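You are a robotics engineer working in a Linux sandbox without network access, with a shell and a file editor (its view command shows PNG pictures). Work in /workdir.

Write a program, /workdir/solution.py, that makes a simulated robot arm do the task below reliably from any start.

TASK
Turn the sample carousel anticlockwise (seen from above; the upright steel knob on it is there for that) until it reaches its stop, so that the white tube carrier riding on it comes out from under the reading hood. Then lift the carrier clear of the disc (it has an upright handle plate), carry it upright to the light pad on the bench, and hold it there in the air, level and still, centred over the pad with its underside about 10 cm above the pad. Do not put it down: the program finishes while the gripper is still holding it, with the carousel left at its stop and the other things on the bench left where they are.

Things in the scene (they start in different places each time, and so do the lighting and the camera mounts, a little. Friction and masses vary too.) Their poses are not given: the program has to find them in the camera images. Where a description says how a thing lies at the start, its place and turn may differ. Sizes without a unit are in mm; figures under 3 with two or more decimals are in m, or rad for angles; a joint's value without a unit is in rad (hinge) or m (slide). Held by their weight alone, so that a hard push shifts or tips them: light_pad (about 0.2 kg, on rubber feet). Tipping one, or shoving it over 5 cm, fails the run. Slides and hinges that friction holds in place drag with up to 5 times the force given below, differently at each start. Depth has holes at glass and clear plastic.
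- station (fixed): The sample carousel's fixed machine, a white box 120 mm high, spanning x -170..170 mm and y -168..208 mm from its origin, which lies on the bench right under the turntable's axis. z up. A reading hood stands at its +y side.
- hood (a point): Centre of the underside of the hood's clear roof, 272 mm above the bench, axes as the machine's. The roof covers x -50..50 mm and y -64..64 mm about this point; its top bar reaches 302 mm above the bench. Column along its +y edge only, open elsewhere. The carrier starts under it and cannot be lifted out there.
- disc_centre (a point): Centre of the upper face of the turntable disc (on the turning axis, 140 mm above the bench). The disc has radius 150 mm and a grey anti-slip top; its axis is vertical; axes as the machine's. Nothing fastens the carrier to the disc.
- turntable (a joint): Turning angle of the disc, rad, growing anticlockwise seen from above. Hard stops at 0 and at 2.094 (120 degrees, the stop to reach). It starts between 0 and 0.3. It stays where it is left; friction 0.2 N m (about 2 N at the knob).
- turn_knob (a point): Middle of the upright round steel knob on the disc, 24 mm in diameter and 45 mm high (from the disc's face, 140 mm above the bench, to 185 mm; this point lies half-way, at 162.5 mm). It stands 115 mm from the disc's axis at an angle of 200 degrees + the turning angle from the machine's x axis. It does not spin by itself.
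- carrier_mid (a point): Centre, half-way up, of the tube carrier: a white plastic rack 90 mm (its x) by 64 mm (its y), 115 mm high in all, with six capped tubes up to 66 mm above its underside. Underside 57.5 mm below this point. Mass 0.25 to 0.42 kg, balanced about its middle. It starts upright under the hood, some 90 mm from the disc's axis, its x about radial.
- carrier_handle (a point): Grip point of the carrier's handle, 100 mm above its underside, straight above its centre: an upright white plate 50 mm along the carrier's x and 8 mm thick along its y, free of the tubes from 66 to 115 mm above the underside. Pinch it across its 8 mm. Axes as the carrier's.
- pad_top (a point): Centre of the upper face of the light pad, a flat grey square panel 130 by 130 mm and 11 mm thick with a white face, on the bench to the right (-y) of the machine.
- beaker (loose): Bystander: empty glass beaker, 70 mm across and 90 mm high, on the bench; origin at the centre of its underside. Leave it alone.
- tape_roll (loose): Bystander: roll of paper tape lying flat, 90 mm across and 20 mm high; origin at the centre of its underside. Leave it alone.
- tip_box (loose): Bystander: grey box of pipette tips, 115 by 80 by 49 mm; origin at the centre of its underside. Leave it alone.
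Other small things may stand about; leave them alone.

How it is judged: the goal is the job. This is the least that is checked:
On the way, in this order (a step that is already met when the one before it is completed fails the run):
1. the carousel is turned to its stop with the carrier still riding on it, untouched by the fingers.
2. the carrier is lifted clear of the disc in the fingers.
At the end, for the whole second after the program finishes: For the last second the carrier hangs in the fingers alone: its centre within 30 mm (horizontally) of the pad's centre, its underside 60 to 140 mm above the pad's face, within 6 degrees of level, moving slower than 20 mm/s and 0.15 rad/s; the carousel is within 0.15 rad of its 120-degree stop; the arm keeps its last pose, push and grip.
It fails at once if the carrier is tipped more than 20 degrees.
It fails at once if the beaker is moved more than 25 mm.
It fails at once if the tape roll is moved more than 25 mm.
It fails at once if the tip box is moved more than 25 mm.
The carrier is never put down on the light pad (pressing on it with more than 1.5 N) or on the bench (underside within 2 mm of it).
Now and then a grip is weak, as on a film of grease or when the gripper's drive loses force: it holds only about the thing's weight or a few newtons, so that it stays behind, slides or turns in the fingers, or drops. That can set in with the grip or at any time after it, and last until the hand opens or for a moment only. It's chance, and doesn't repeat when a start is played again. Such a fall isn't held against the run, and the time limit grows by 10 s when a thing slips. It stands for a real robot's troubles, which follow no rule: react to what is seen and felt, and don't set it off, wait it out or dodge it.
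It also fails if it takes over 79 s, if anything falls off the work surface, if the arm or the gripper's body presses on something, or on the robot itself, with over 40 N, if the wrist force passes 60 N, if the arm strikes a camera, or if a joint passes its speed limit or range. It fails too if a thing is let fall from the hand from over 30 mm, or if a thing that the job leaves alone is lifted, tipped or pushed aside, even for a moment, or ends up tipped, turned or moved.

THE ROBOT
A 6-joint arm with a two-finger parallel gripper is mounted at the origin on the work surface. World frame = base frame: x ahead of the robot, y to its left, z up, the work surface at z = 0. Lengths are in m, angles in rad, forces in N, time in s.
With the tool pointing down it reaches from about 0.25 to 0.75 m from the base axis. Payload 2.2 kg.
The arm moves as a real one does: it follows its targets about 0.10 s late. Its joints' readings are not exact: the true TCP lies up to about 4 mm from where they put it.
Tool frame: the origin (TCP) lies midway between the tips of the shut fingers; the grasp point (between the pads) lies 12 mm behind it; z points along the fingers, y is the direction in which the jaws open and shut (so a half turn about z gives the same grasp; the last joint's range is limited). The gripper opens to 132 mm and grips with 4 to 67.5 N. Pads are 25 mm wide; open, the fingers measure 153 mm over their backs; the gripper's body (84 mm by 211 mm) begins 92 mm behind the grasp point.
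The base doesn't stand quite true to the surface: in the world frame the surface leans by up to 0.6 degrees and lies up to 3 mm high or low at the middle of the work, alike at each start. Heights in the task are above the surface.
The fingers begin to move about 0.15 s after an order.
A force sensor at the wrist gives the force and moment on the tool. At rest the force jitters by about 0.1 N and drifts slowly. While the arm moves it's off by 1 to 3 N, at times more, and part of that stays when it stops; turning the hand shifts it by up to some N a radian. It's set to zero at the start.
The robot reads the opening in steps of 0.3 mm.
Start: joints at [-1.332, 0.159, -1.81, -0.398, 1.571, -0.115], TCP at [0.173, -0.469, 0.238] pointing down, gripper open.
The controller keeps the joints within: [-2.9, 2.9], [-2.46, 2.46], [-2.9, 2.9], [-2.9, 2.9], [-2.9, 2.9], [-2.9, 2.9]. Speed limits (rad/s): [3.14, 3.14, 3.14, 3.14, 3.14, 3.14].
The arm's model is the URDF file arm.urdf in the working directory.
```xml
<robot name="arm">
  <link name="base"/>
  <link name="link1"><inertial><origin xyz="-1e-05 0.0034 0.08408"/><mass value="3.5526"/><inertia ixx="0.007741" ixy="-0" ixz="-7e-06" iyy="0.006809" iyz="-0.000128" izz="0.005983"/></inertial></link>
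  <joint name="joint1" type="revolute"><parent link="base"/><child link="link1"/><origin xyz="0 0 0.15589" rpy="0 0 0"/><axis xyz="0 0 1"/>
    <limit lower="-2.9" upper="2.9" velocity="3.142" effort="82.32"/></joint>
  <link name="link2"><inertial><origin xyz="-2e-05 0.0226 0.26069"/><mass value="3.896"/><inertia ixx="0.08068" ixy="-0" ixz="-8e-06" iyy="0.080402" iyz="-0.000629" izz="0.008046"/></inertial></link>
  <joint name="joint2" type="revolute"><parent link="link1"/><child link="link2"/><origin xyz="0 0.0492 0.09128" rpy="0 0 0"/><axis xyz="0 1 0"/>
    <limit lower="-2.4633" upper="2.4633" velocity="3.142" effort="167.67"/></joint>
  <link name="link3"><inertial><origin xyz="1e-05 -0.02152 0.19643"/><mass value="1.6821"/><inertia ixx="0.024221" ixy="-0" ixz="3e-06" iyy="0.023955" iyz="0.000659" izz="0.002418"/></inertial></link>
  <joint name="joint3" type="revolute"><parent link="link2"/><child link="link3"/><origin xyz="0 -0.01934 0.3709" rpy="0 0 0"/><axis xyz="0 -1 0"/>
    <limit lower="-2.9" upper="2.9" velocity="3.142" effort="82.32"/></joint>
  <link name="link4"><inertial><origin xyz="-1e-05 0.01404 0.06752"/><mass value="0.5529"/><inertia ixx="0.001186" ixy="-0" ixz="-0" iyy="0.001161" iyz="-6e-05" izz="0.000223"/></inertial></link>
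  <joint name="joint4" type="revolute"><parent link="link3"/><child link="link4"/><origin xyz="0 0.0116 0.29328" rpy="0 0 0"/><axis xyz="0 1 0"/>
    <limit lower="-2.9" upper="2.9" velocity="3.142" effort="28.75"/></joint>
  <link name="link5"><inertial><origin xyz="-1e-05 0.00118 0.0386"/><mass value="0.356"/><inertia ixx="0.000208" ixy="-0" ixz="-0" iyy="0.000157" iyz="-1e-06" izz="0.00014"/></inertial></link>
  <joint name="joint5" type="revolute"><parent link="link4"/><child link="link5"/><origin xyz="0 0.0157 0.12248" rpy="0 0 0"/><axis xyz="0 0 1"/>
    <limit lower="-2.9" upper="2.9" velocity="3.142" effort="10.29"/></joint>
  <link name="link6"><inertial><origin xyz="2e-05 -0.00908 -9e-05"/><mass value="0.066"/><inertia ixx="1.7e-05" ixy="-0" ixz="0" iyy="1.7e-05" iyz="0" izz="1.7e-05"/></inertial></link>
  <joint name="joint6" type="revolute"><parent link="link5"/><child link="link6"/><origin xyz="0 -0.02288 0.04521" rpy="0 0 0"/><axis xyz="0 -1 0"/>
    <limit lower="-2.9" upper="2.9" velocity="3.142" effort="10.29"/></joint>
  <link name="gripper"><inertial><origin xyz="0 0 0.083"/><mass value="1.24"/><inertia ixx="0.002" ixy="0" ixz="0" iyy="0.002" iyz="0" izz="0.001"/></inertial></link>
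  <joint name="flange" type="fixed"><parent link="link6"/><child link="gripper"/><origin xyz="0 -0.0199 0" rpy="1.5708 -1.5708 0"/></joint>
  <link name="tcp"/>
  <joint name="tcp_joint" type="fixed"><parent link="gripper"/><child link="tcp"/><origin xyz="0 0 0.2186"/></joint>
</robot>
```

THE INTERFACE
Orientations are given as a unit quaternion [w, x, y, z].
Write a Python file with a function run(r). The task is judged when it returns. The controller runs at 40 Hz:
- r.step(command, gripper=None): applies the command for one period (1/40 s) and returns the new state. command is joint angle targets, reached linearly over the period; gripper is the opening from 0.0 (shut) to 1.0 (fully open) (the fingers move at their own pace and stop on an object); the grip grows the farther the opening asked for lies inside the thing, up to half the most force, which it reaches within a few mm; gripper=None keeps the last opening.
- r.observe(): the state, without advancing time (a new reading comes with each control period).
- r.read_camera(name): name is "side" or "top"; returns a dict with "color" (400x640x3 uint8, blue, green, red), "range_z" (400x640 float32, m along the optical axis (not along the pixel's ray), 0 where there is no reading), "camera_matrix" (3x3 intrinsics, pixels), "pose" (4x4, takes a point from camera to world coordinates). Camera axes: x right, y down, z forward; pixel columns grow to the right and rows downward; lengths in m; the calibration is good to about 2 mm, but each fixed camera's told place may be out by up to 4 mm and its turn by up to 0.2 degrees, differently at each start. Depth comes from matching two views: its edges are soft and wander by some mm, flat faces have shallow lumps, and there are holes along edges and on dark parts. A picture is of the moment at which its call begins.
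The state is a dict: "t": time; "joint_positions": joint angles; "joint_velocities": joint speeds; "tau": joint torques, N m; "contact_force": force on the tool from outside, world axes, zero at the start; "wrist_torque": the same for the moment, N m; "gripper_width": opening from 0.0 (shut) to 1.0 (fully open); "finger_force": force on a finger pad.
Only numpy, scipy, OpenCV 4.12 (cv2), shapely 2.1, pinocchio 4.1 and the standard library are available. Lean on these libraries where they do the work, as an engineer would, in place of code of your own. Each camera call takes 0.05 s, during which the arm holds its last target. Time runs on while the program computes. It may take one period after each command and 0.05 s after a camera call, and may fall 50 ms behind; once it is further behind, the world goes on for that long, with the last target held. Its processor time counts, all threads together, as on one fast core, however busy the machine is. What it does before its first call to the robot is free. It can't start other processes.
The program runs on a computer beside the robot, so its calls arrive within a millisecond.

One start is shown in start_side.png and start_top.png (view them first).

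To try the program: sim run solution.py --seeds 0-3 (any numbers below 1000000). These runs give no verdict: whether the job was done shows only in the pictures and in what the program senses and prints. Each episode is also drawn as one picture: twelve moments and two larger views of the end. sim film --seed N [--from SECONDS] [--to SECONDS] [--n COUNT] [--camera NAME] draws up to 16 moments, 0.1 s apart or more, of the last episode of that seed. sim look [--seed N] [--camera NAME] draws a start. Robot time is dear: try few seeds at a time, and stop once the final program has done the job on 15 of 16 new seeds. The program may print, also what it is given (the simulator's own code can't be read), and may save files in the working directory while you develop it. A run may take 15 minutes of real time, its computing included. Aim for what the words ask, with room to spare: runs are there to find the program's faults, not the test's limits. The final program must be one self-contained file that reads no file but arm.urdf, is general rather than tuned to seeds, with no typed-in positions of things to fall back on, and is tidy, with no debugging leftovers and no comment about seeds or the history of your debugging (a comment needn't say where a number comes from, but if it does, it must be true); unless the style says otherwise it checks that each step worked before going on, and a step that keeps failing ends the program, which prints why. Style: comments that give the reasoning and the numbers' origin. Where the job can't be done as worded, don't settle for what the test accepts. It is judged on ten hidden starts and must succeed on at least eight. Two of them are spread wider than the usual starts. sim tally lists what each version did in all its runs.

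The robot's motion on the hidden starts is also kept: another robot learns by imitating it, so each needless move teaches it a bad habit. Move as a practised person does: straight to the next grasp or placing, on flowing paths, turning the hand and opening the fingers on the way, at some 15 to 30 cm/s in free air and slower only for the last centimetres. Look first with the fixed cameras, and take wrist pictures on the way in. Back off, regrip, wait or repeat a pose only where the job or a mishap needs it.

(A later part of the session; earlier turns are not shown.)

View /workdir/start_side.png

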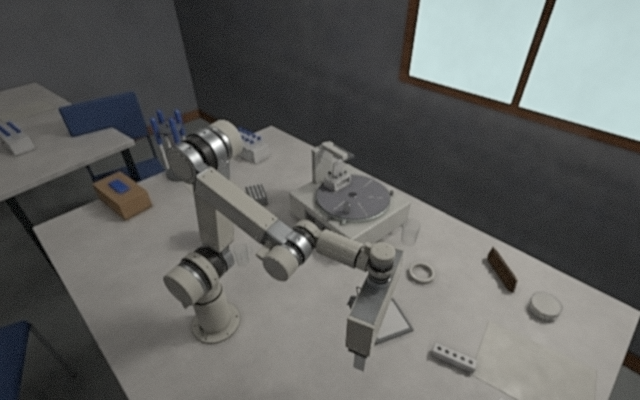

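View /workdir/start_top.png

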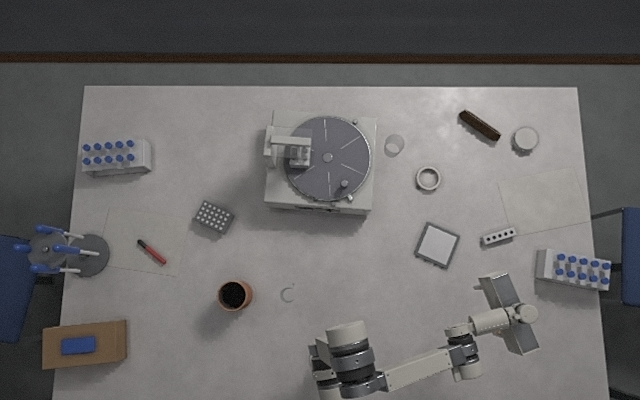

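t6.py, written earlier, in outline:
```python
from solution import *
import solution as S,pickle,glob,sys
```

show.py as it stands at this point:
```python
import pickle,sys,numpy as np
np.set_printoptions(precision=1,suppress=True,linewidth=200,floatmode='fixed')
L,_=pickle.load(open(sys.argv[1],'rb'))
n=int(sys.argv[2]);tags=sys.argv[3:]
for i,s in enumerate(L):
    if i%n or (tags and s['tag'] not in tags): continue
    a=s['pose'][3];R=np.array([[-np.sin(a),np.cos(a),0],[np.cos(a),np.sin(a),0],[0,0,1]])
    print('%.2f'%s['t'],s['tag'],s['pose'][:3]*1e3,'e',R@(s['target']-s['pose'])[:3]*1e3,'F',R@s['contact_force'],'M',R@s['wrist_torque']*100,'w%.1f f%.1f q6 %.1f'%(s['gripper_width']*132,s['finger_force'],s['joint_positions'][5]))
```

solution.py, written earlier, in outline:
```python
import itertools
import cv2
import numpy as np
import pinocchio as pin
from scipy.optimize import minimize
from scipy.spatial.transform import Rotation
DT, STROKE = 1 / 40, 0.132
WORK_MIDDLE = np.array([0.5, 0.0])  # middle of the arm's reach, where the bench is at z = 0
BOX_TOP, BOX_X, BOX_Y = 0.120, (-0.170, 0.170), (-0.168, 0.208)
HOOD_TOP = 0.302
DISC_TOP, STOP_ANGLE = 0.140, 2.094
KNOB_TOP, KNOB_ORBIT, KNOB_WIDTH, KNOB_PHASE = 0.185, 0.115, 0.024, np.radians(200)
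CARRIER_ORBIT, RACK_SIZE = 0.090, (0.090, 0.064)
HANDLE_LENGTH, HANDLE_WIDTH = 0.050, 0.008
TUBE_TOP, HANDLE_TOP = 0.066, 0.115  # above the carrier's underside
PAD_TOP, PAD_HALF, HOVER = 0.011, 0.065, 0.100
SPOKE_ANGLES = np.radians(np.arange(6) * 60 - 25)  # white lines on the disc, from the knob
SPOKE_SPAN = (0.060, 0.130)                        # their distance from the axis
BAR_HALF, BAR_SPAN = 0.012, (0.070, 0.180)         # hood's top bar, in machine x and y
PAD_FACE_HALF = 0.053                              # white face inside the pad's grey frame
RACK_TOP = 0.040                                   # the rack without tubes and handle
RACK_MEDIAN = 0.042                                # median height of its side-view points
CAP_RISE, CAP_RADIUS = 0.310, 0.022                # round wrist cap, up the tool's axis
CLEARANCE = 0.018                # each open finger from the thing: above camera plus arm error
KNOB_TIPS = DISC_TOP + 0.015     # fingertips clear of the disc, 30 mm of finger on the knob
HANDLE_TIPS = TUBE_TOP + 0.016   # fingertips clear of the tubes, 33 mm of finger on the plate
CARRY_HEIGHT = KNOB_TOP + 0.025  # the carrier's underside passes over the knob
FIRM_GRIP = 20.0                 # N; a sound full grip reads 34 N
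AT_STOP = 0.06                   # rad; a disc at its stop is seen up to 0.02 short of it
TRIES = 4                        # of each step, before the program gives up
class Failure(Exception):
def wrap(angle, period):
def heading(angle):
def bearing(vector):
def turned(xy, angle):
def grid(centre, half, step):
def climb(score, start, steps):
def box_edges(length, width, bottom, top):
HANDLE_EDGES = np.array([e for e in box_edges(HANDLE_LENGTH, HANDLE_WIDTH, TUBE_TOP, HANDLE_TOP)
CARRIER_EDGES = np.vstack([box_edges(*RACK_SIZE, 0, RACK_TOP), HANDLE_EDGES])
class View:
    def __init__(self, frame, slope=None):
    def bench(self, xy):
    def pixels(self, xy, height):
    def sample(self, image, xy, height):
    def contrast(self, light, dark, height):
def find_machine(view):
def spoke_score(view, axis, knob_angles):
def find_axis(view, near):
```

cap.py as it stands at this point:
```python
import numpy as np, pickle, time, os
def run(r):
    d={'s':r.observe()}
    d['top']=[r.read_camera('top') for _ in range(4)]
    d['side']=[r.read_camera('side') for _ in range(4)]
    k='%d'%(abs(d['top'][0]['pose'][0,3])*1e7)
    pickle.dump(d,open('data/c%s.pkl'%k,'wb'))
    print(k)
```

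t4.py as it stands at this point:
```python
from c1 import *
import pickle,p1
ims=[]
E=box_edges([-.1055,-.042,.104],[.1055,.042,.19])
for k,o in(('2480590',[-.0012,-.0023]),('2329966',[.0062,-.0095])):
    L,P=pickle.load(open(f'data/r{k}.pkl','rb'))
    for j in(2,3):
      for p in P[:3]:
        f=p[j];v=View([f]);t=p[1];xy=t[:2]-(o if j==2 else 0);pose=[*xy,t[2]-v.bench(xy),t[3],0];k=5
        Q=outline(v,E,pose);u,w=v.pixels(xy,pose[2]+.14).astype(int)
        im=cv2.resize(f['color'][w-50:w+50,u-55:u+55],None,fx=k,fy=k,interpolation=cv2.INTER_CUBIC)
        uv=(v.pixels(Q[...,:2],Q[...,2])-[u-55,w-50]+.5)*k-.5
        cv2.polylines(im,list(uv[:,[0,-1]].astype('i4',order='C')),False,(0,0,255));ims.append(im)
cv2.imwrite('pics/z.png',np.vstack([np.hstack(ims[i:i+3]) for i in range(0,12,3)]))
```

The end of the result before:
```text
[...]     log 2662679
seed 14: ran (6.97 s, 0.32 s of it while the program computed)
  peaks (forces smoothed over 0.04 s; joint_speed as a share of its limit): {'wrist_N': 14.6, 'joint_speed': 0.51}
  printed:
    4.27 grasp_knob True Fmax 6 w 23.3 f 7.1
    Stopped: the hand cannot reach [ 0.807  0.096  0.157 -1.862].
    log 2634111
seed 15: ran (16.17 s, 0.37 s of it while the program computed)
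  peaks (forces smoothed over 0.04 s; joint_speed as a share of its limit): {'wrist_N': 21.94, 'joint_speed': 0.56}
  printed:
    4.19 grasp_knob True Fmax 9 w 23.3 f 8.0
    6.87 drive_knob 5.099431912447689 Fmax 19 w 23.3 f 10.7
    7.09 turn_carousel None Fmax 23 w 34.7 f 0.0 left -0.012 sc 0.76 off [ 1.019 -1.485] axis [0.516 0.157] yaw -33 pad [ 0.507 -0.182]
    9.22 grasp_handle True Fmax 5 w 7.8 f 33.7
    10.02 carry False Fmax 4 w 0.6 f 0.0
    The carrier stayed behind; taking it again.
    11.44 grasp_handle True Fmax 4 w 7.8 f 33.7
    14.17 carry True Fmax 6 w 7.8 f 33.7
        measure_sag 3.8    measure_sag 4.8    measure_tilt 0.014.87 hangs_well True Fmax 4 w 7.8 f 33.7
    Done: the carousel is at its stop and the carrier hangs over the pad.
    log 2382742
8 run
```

```bash
cd /workdir; cat > cap.py <<'E'
import pickle
def run(r):
    f=r.read_camera('top');k='%d'%(abs(f['pose'][0,3])*1e7)
    pickle.dump((r.observe(),f),open('data/c%s.pkl'%k,'wb'));print('key',k)
E
sim run cap.py --seeds 16-39 | grep key | awk '{print NR+15,$2}' > keys.txt
cat > t8.py <<'E'
from solution import *
import solution as S,pickle
np.set_printoptions(precision=3,suppress=True,linewidth=200)
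class R:
    def observe(s): return st
    def read_camera(s,n): return f
ims=[]
for l in open('keys.txt'):
    i,k=l.split();st,f=pickle.load(open(f'data/c{k}.pkl','rb'))
    try: j=Job(R())
    except Failure as e: print(i,e);continue
    yaw=j.stop-KNOB_PHASE-STOP_ANGLE;v=j.first
    print(i,j.axis,'yaw %.0f turn %.2f rstop %.3f rpad %.3f'%(np.degrees(yaw),j.knob-yaw-KNOB_PHASE,np.linalg.norm(j.on_orbit(j.stop)),np.linalg.norm(j.pad)),j.pad,turned(j.carrier[:2]-j.axis,-yaw),'%.0f sc %.2f'%(np.degrees(j.carrier[3]-yaw),j.carrier_score))
    im=cv2.resize(f['color'],None,fx=1.5,fy=1.5)
    def dr(xy,h): cv2.polylines(im,[((v.pixels(xy,h)*1.5+.25)*16).astype('i4')],True,(0,0,255),1,cv2.LINE_AA,4)
    o=heading(np.linspace(0,6.28,20));dr(j.on_orbit(j.knob)+.016*o,.185);dr(j.pad+.05*o,.011)
    dr(j.carrier[:2]+turned(np.array([[-1,-1],[1,-1],[1,1],[-1,1]])*[.045,.032],j.carrier[3]),.18)
    ims.append(im[110:440,290:740])
cv2.imwrite('pics/y.png',np.vstack([np.hstack(ims[i:i+4]) for i in range(0,len(ims)-3,4)]))
E
python3 t8.py
cat > t9.py <<'E'
from t6 import *
ims=[]
for k in '2686002 2662679 2382742 2526090'.split():
    L,P=pickle.load(open(f'data/d{k}.pkl','rb'));sl=View(P[0][3]).slope
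    for tag,t,n,f in [p for p in P if p[2]=='side'][:2]:
        v=View(f,sl);p0=np.r_[t[:2],t[2]-v.bench(t[:2])-HANDLE_TIPS,t[3]+np.pi/2];C=CarrierEdges(v,p0[2]);print(p0*1e3)
    tl=measure_tilt(v,p0);sh=grid(np.zeros(2),.026,.002).reshape(-1,2);s=sh[C.score(p0,sh,tl).argmax()]
    ims.append(draw(v,f,p0+[*s,0,0],tl,8))
cv2.imwrite('pics/z.png',np.vstack([np.hstack(ims[:2]),np.hstack(ims[2:])]))
E
python3 t9.py; python3 show.py data/d2382742.pkl 2 carry grasp_handle | sed -n 40,90p | cut -c1-140
```

View /workdir/pics/z.png

View /workdir/pics/y.png

```text
16 [ 0.649 -0.017] yaw 8 turn 0.17 rstop 0.750 rpad 0.499 [ 0.422 -0.266] [-0.005  0.093] -6 sc 0.46
17 [0.551 0.168] yaw 10 turn 0.06 rstop 0.660 rpad 0.415 [ 0.336 -0.244] [0.002 0.088] 3 sc 0.53
18 [0.582 0.075] yaw -1 turn 0.27 rstop 0.669 rpad 0.487 [ 0.418 -0.249] [0.002 0.09 ] -4 sc 0.46
19 [0.573 0.169] yaw -16 turn 0.09 rstop 0.643 rpad 0.589 [ 0.445 -0.385] [0.005 0.091] -3 sc 0.52
20 [ 0.664 -0.025] yaw -2 turn 0.11 rstop 0.757 rpad 0.684 [ 0.563 -0.389] [-0.006  0.084] 2 sc 0.61
21 [0.643 0.094] yaw -15 turn 0.18 rstop 0.709 rpad 0.585 [ 0.537 -0.233] [0.009 0.089] 7 sc 0.46
22 [0.578 0.069] yaw 4 turn 0.14 rstop 0.671 rpad 0.425 [ 0.37 -0.21] [0.009 0.092] -6 sc 0.59
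23 [0.653 0.172] yaw 11 turn 0.19 rstop 0.762 rpad 0.608 [ 0.461 -0.396] [0.007 0.086] 1 sc 0.54
24 [0.584 0.031] yaw 14 turn 0.16 rstop 0.688 rpad 0.575 [ 0.415 -0.399] [0.004 0.08 ] -1 sc 0.37
25 [0.636 0.104] yaw 4 turn -0.01 rstop 0.730 rpad 0.528 [ 0.471 -0.24 ] [-0.004  0.093] -5 sc 0.45
26 [0.652 0.103] yaw -1 turn 0.23 rstop 0.739 rpad 0.623 [ 0.489 -0.386] [0.002 0.09 ] -0 sc 0.52
27 [ 0.682 -0.054] yaw -1 turn 0.28 rstop 0.780 rpad 0.523 [ 0.419 -0.312] [0.006 0.083] -3 sc 0.46
28 [0.544 0.037] yaw -28 turn 0.02 rstop 0.592 rpad 0.694 [ 0.611 -0.329] [-0.002  0.093] 2 sc 0.58
29 [ 0.6   -0.027] yaw -17 turn 0.04 rstop 0.673 rpad 0.455 [ 0.366 -0.27 ] [-0.008  0.088] -5 sc 0.57
30 [0.544 0.022] yaw -9 turn 0.23 rstop 0.623 rpad 0.614 [ 0.429 -0.439] [0.008 0.087] -3 sc 0.60
31 [0.647 0.122] yaw 16 turn 0.18 rstop 0.755 rpad 0.709 [ 0.575 -0.415] [-0.012  0.083] 3 sc 0.52
32 [0.654 0.132] yaw -3 turn 0.20 rstop 0.740 rpad 0.687 [ 0.591 -0.352] [0.01  0.094] 3 sc 0.50
33 [0.522 0.095] yaw 3 turn 0.16 rstop 0.614 rpad 0.543 [ 0.4   -0.368] [-0.001  0.091] -6 sc 0.64
34 [0.564 0.107] yaw -4 turn 0.14 rstop 0.647 rpad 0.581 [ 0.551 -0.184] [0.007 0.092] -1 sc 0.49
35 [ 0.611 -0.009] yaw 22 turn 0.00 rstop 0.722 rpad 0.621 [ 0.485 -0.389] [-0.007  0.09 ] 5 sc 0.44
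36 [0.653 0.164] yaw 23 turn 0.20 rstop 0.774 rpad 0.566 [ 0.395 -0.406] [0.001 0.09 ] -3 sc 0.38
37 [ 0.546 -0.018] yaw -13 turn 0.09 rstop 0.625 rpad 0.645 [ 0.502 -0.406] [-0.     0.092] -7 sc 0.54
38 [0.519 0.122] yaw 3 turn 0.28 rstop 0.613 rpad 0.530 [ 0.471 -0.243] [-0.005  0.092] -1 sc 0.50
39 [0.541 0.107] yaw -11 turn 0.17 rstop 0.614 rpad 0.491 [ 0.434 -0.229] [0.005 0.085] 6 sc 0.60
[  471.5  -291.6   112.4 -1379.6]
[  470.7  -291.9   111.3 -1380.7]
[ 454.3 -414.   112.2 1873.3]
[ 453.3 -414.4  111.5 1871.9]
[ 508.9 -183.3  112.1 1333.6]
[ 508.2 -183.6  111.4 1332.8]
[ 455.9 -272.7  112.5 1441.2]
[ 455.2 -272.8  111.3 1440.3]
9.07 grasp_handle [427.0 168.5 223.9] e [ 0.1 -0.4 -0.2] F [-0.5 -0.2  0.2] M [1.1 5.3 1.9] w32.5 f0.0 q6 -1.1
9.12 grasp_handle [427.0 168.5 223.9] e [ 0.1 -0.4 -0.3] F [-0.4 -0.2  0.2] M [1.1 4.7 0.7] w20.2 f0.0 q6 -1.1
9.17 grasp_handle [427.2 168.4 224.0] e [ 0.1 -0.6 -0.4] F [0.2 1.4 0.4] M [-36.6  14.7  20.9] w8.1 f14.4 q6 -1.1
9.22 grasp_handle [426.9 168.7 223.8] e [-0.1 -0.2 -0.1] F [-1.3  0.7 -1.7] M [-21.1   1.0   0.4] w7.8 f33.7 q6 -1.1
9.27 carry [426.9 168.7 223.7] e [-0.1 -0.2  1.3] F [-0.9  0.3 -0.4] M [-15.1 -12.8   0.6] w7.8 f33.7 q6 -1.1
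9.32 carry [426.9 168.7 223.7] e [-0.1 -0.2  2.9] F [-1.1  0.3 -0.2] M [-15.9 -17.7   1.6] w7.8 f33.7 q6 -1.1
9.37 carry [426.7 168.7 223.7] e [-0.1 -0.0  6.1] F [0.5 1.7 2.2] M [-59.8  23.5   1.6] w7.8 f32.4 q6 -1.1
9.42 carry [425.9 168.6 223.8] e [0.2 0.7 9.9] F [ 0.2  1.0 -1.7] M [-46.5  12.0   1.8] w7.8 f29.9 q6 -1.1
9.47 carry [424.4 168.2 224.9] e [ 0.9  2.1 13.9] F [-0.6 -0.2 -4.2] M [-12.4   4.5   1.8] w7.8 f29.6 q6 -1.1
9.52 carry [423.9 168.1 228.6] e [ 1.2  2.6 16.9] F [-0.3 -0.2 -3.4] M [-10.2   3.2   1.3] w7.8 f29.6 q6 -1.1
9.57 carry [424.1 168.2 234.4] e [ 1.0  2.4 19.2] F [-1.1 -1.0 -3.6] M [5.3 5.4 0.9] w7.8 f29.6 q6 -1.1
9.62 carry [424.3 168.3 241.5] e [ 0.7  2.3 20.7] F [-0.6 -1.5 -3.5] M [4.7 5.1 1.7] w7.8 f29.6 q6 -1.1
9.67 carry [424.5 168.4 249.6] e [-0.5  2.7 19.7] F [-0.9 -1.3 -3.6] M [6.8 3.8 1.9] w7.8 f29.5 q6 -1.1
9.72 carry [425.0 168.5 258.2] e [-3.0  3.4 17.3] F [-0.9 -0.4 -2.1] M [6.0 5.7 1.1] w7.0 f29.4 q6 -1.1
9.77 carry [425.7 168.6 266.3] e [-6.6  4.4 14.3] F [ 0.2 -0.6 -0.0] M [ 4.8 16.9  1.7] w2.5 f0.0 q6 -1.1
9.82 carry [426.4 167.2 273.1] e [-5.9  3.9 14.7] F [-0.5  0.5  1.0] M [-2.2  5.3  1.3] w0.8 f0.0 q6 -1.1
9.87 carry [426.5 165.5 278.9] e [-4.6  3.7 14.4] F [-0.2 -0.1  0.2] M [-0.9  0.4  1.5] w0.6 f0.0 q6 -1.1
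9.92 carry [426.8 164.5 284.9] e [-3.9  3.5 12.2] F [-0.1 -0.3  0.7] M [-0.7  2.2  1.2] w0.6 f0.0 q6 -1.1
9.97 carry [427.5 164.1 290.4] e [-3.9  2.9  8.8] F [-0.0  0.3  1.0] M [-0.7  4.9  2.0] w0.6 f0.0 q6 -1.1
10.02 carry [428.1 163.8 294.5] e [-3.7  2.3  5.2] F [0.1 0.2 0.7] M [-1.5  5.7  1.5] w0.6 f0.0 q6 -1.1
10.07 grasp_handle [428.4 163.3 296.9] e [-3.4  1.9  2.7] F [0.0 0.2 1.0] M [-0.1  5.8  0.9] w0.6 f0.0 q6 -1.1
10.12 grasp_handle [428.5 162.7 297.8] e [-2.8  1.7  1.9] F [-0.3 -0.3  0.8] M [-0.4  5.7  0.9] w0.6 f0.0 q6 -1.1
10.17 grasp_handle [428.4 162.1 297.8] e [-2.1  1.6  1.9] F [-0.8 -0.4 -0.1] M [1.2 4.6 1.7] w0.6 f0.0 q6 -1.1
10.22 grasp_handle [428.4 161.5 297.9] e [-1.6  1.5  1.8] F [-0.4 -0.3  0.1] M [-0.3  4.8  1.4] w6.4 f0.0 q6 -1.1
10.27 grasp_handle [428.5 161.1 298.0] e [-1.2  1.3  1.7] F [-0.5 -0.4  0.2] M [0.2 4.4 1.9] w17.9 f0.0 q6 -1.1
10.32 grasp_handle [428.6 160.7 298.1] e [-0.7  1.0  0.6] F [-0.4 -0.3  0.0] M [0.2 4.7 1.6] w31.1 f0.0 q6 -1.1
10.37 grasp_handle [428.7 160.4 298.2] e [-0.1  0.7 -2.4] F [-0.5 -0.2  0.2] M [-0.7  3.6  0.9] w39.5 f0.0 q6 -1.1
10.42 grasp_handle [428.9 160.4 298.3] e [ 0.3  0.1 -7.2] F [-0.4 -0.6 -0.2] M [4.8 3.5 1.0] w42.3 f0.0 q6 -1.1
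10.47 grasp_handle [430.4 160.7 298.0] e [  0.4  -1.6 -13.6] F [-0.1  0.2  1.6] M [-1.9  7.1  0.8] w43.4 f0.0 q6 -1.1
10.52 grasp_handle [431.1 160.9 295.1] e [  0.9  -2.8 -19.3] F [-1.0 -0.4  2.4] M [0.8 3.7 1.8] w43.7 f0.0 q6 -1.1
10.57 grasp_handle [431.2 160.9 289.2] e [  2.0  -3.5 -23.6] F [-0.0 -0.3  1.7] M [2.6 3.4 1.7] w44.0 f0.0 q6 -1.1
10.62 grasp_handle [431.1 160.9 280.7] e [  2.9  -4.1 -24.0] F [-0.7 -0.5  0.5] M [0.9 2.5 1.2] w44.0 f0.0 q6 -1.1
10.67 grasp_handle [430.6 161.2 270.8] e [  3.5  -4.0 -21.1] F [ 0.1 -0.3 -0.5] M [0.4 2.8 1.1] w44.0 f0.0 q6 -1.1
10.72 grasp_handle [429.8 161.7 261.5] e [  3.8  -3.4 -16.9] F [-0.3 -0.1 -0.8] M [2.7 4.3 1.5] w44.0 f0.0 q6 -1.1
10.77 grasp_handle [429.2 162.2 254.1] e [  3.8  -2.9 -13.0] F [-0.6 -0.0 -0.9] M [2.3 5.1 1.5] w44.0 f0.0 q6 -1.1
10.82 grasp_handle [429.0 162.6 248.9] e [  3.8  -2.8 -11.2] F [-0.7  0.1 -0.4] M [1.7 4.4 1.3] w44.0 f0.0 q6 -1.1
10.87 grasp_handle [429.2 163.2 245.2] e [  3.5  -3.1 -11.0] F [-0.6 -0.1 -0.1] M [0.5 3.5 1.4] w44.0 f0.0 q6 -1.1
10.92 grasp_handle [429.5 164.0 241.9] e [  3.0  -3.4 -11.0] F [-0.3  0.2  0.3] M [-0.0  5.0  1.6] w44.0 f0.0 q6 -1.1
10.97 grasp_handle [429.3 164.9 237.9] e [  2.5  -3.2 -10.5] F [-0.2 -0.7 -0.0] M [0.6 4.3 1.9] w44.0 f0.0 q6 -1.1
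11.02 grasp_handle [428.8 165.8 233.6] e [ 2.1 -2.7 -9.0] F [ 0.2 -0.2 -0.1] M [0.7 5.8 1.2] w44.0 f0.0 q6 -1.1
11.07 grasp_handle [428.1 166.7 229.4] e [ 1.6 -1.8 -5.7] F [ 0.0 -0.5 -0.3] M [1.2 6.7 1.5] w44.0 f0.0 q6 -1.1
11.12 grasp_handle [427.2 167.3 226.0] e [ 1.2 -0.9 -2.4] F [-0.2 -0.8 -0.8] M [2.9 6.2 0.9] w44.0 f0.0 q6 -1.1
11.17 grasp_handle [426.7 167.7 224.3] e [ 0.9 -0.3 -0.6] F [-0.2 -0.6 -0.3] M [2.5 6.1 0.8] w44.0 f0.0 q6 -1.1
11.22 grasp_handle [426.8 168.1 224.0] e [ 0.5 -0.2 -0.3] F [-0.2 -0.4  0.1] M [1.2 6.0 1.5] w44.0 f0.0 q6 -1.1
11.27 grasp_handle [426.9 168.4 224.1] e [ 0.2 -0.3 -0.4] F [-0.4 -0.2  0.3] M [1.2 5.6 1.5] w37.8 f0.0 q6 -1.1
11.32 grasp_handle [426.9 168.6 224.1] e [ 0.0 -0.2 -0.5] F [-0.5 -0.2  0.3] M [1.1 6.0 1.2] w26.6 f0.0 q6 -1.1
11.37 grasp_handle [426.9 168.6 224.2] e [-0.0 -0.2 -0.5] F [-1.4  0.1  1.1] M [20.0 -3.3  1.7] w13.5 f1.2 q6 -1.1
11.42 grasp_handle [426.9 168.5 224.1] e [ 0.1 -0.3 -0.4] F [-1.2  2.3 -2.3] M [-18.9 -16.0   1.8] w7.8 f33.8 q6 -1.1
11.47 carry [426.7 168.6 223.7] e [ 0.1 -0.0  0.6] F [-1.2 -0.7 -1.2] M [4.5 0.2 2.7] w7.8 f33.7 q6 -1.1
11.52 carry [426.7 168.6 223.7] e [ 0.1 -0.0  1.9] F [-0.6 -0.7 -0.2] M [7.8 2.0 0.4] w7.8 f33.7 q6 -1.1
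11.57 carry [426.7 168.6 223.7] e [ 0.1 -0.1  4.4] F [-0.8 -0.6 -0.2] M [6.7 2.7 1.7] w7.8 f33.7 q6 -1.1
```

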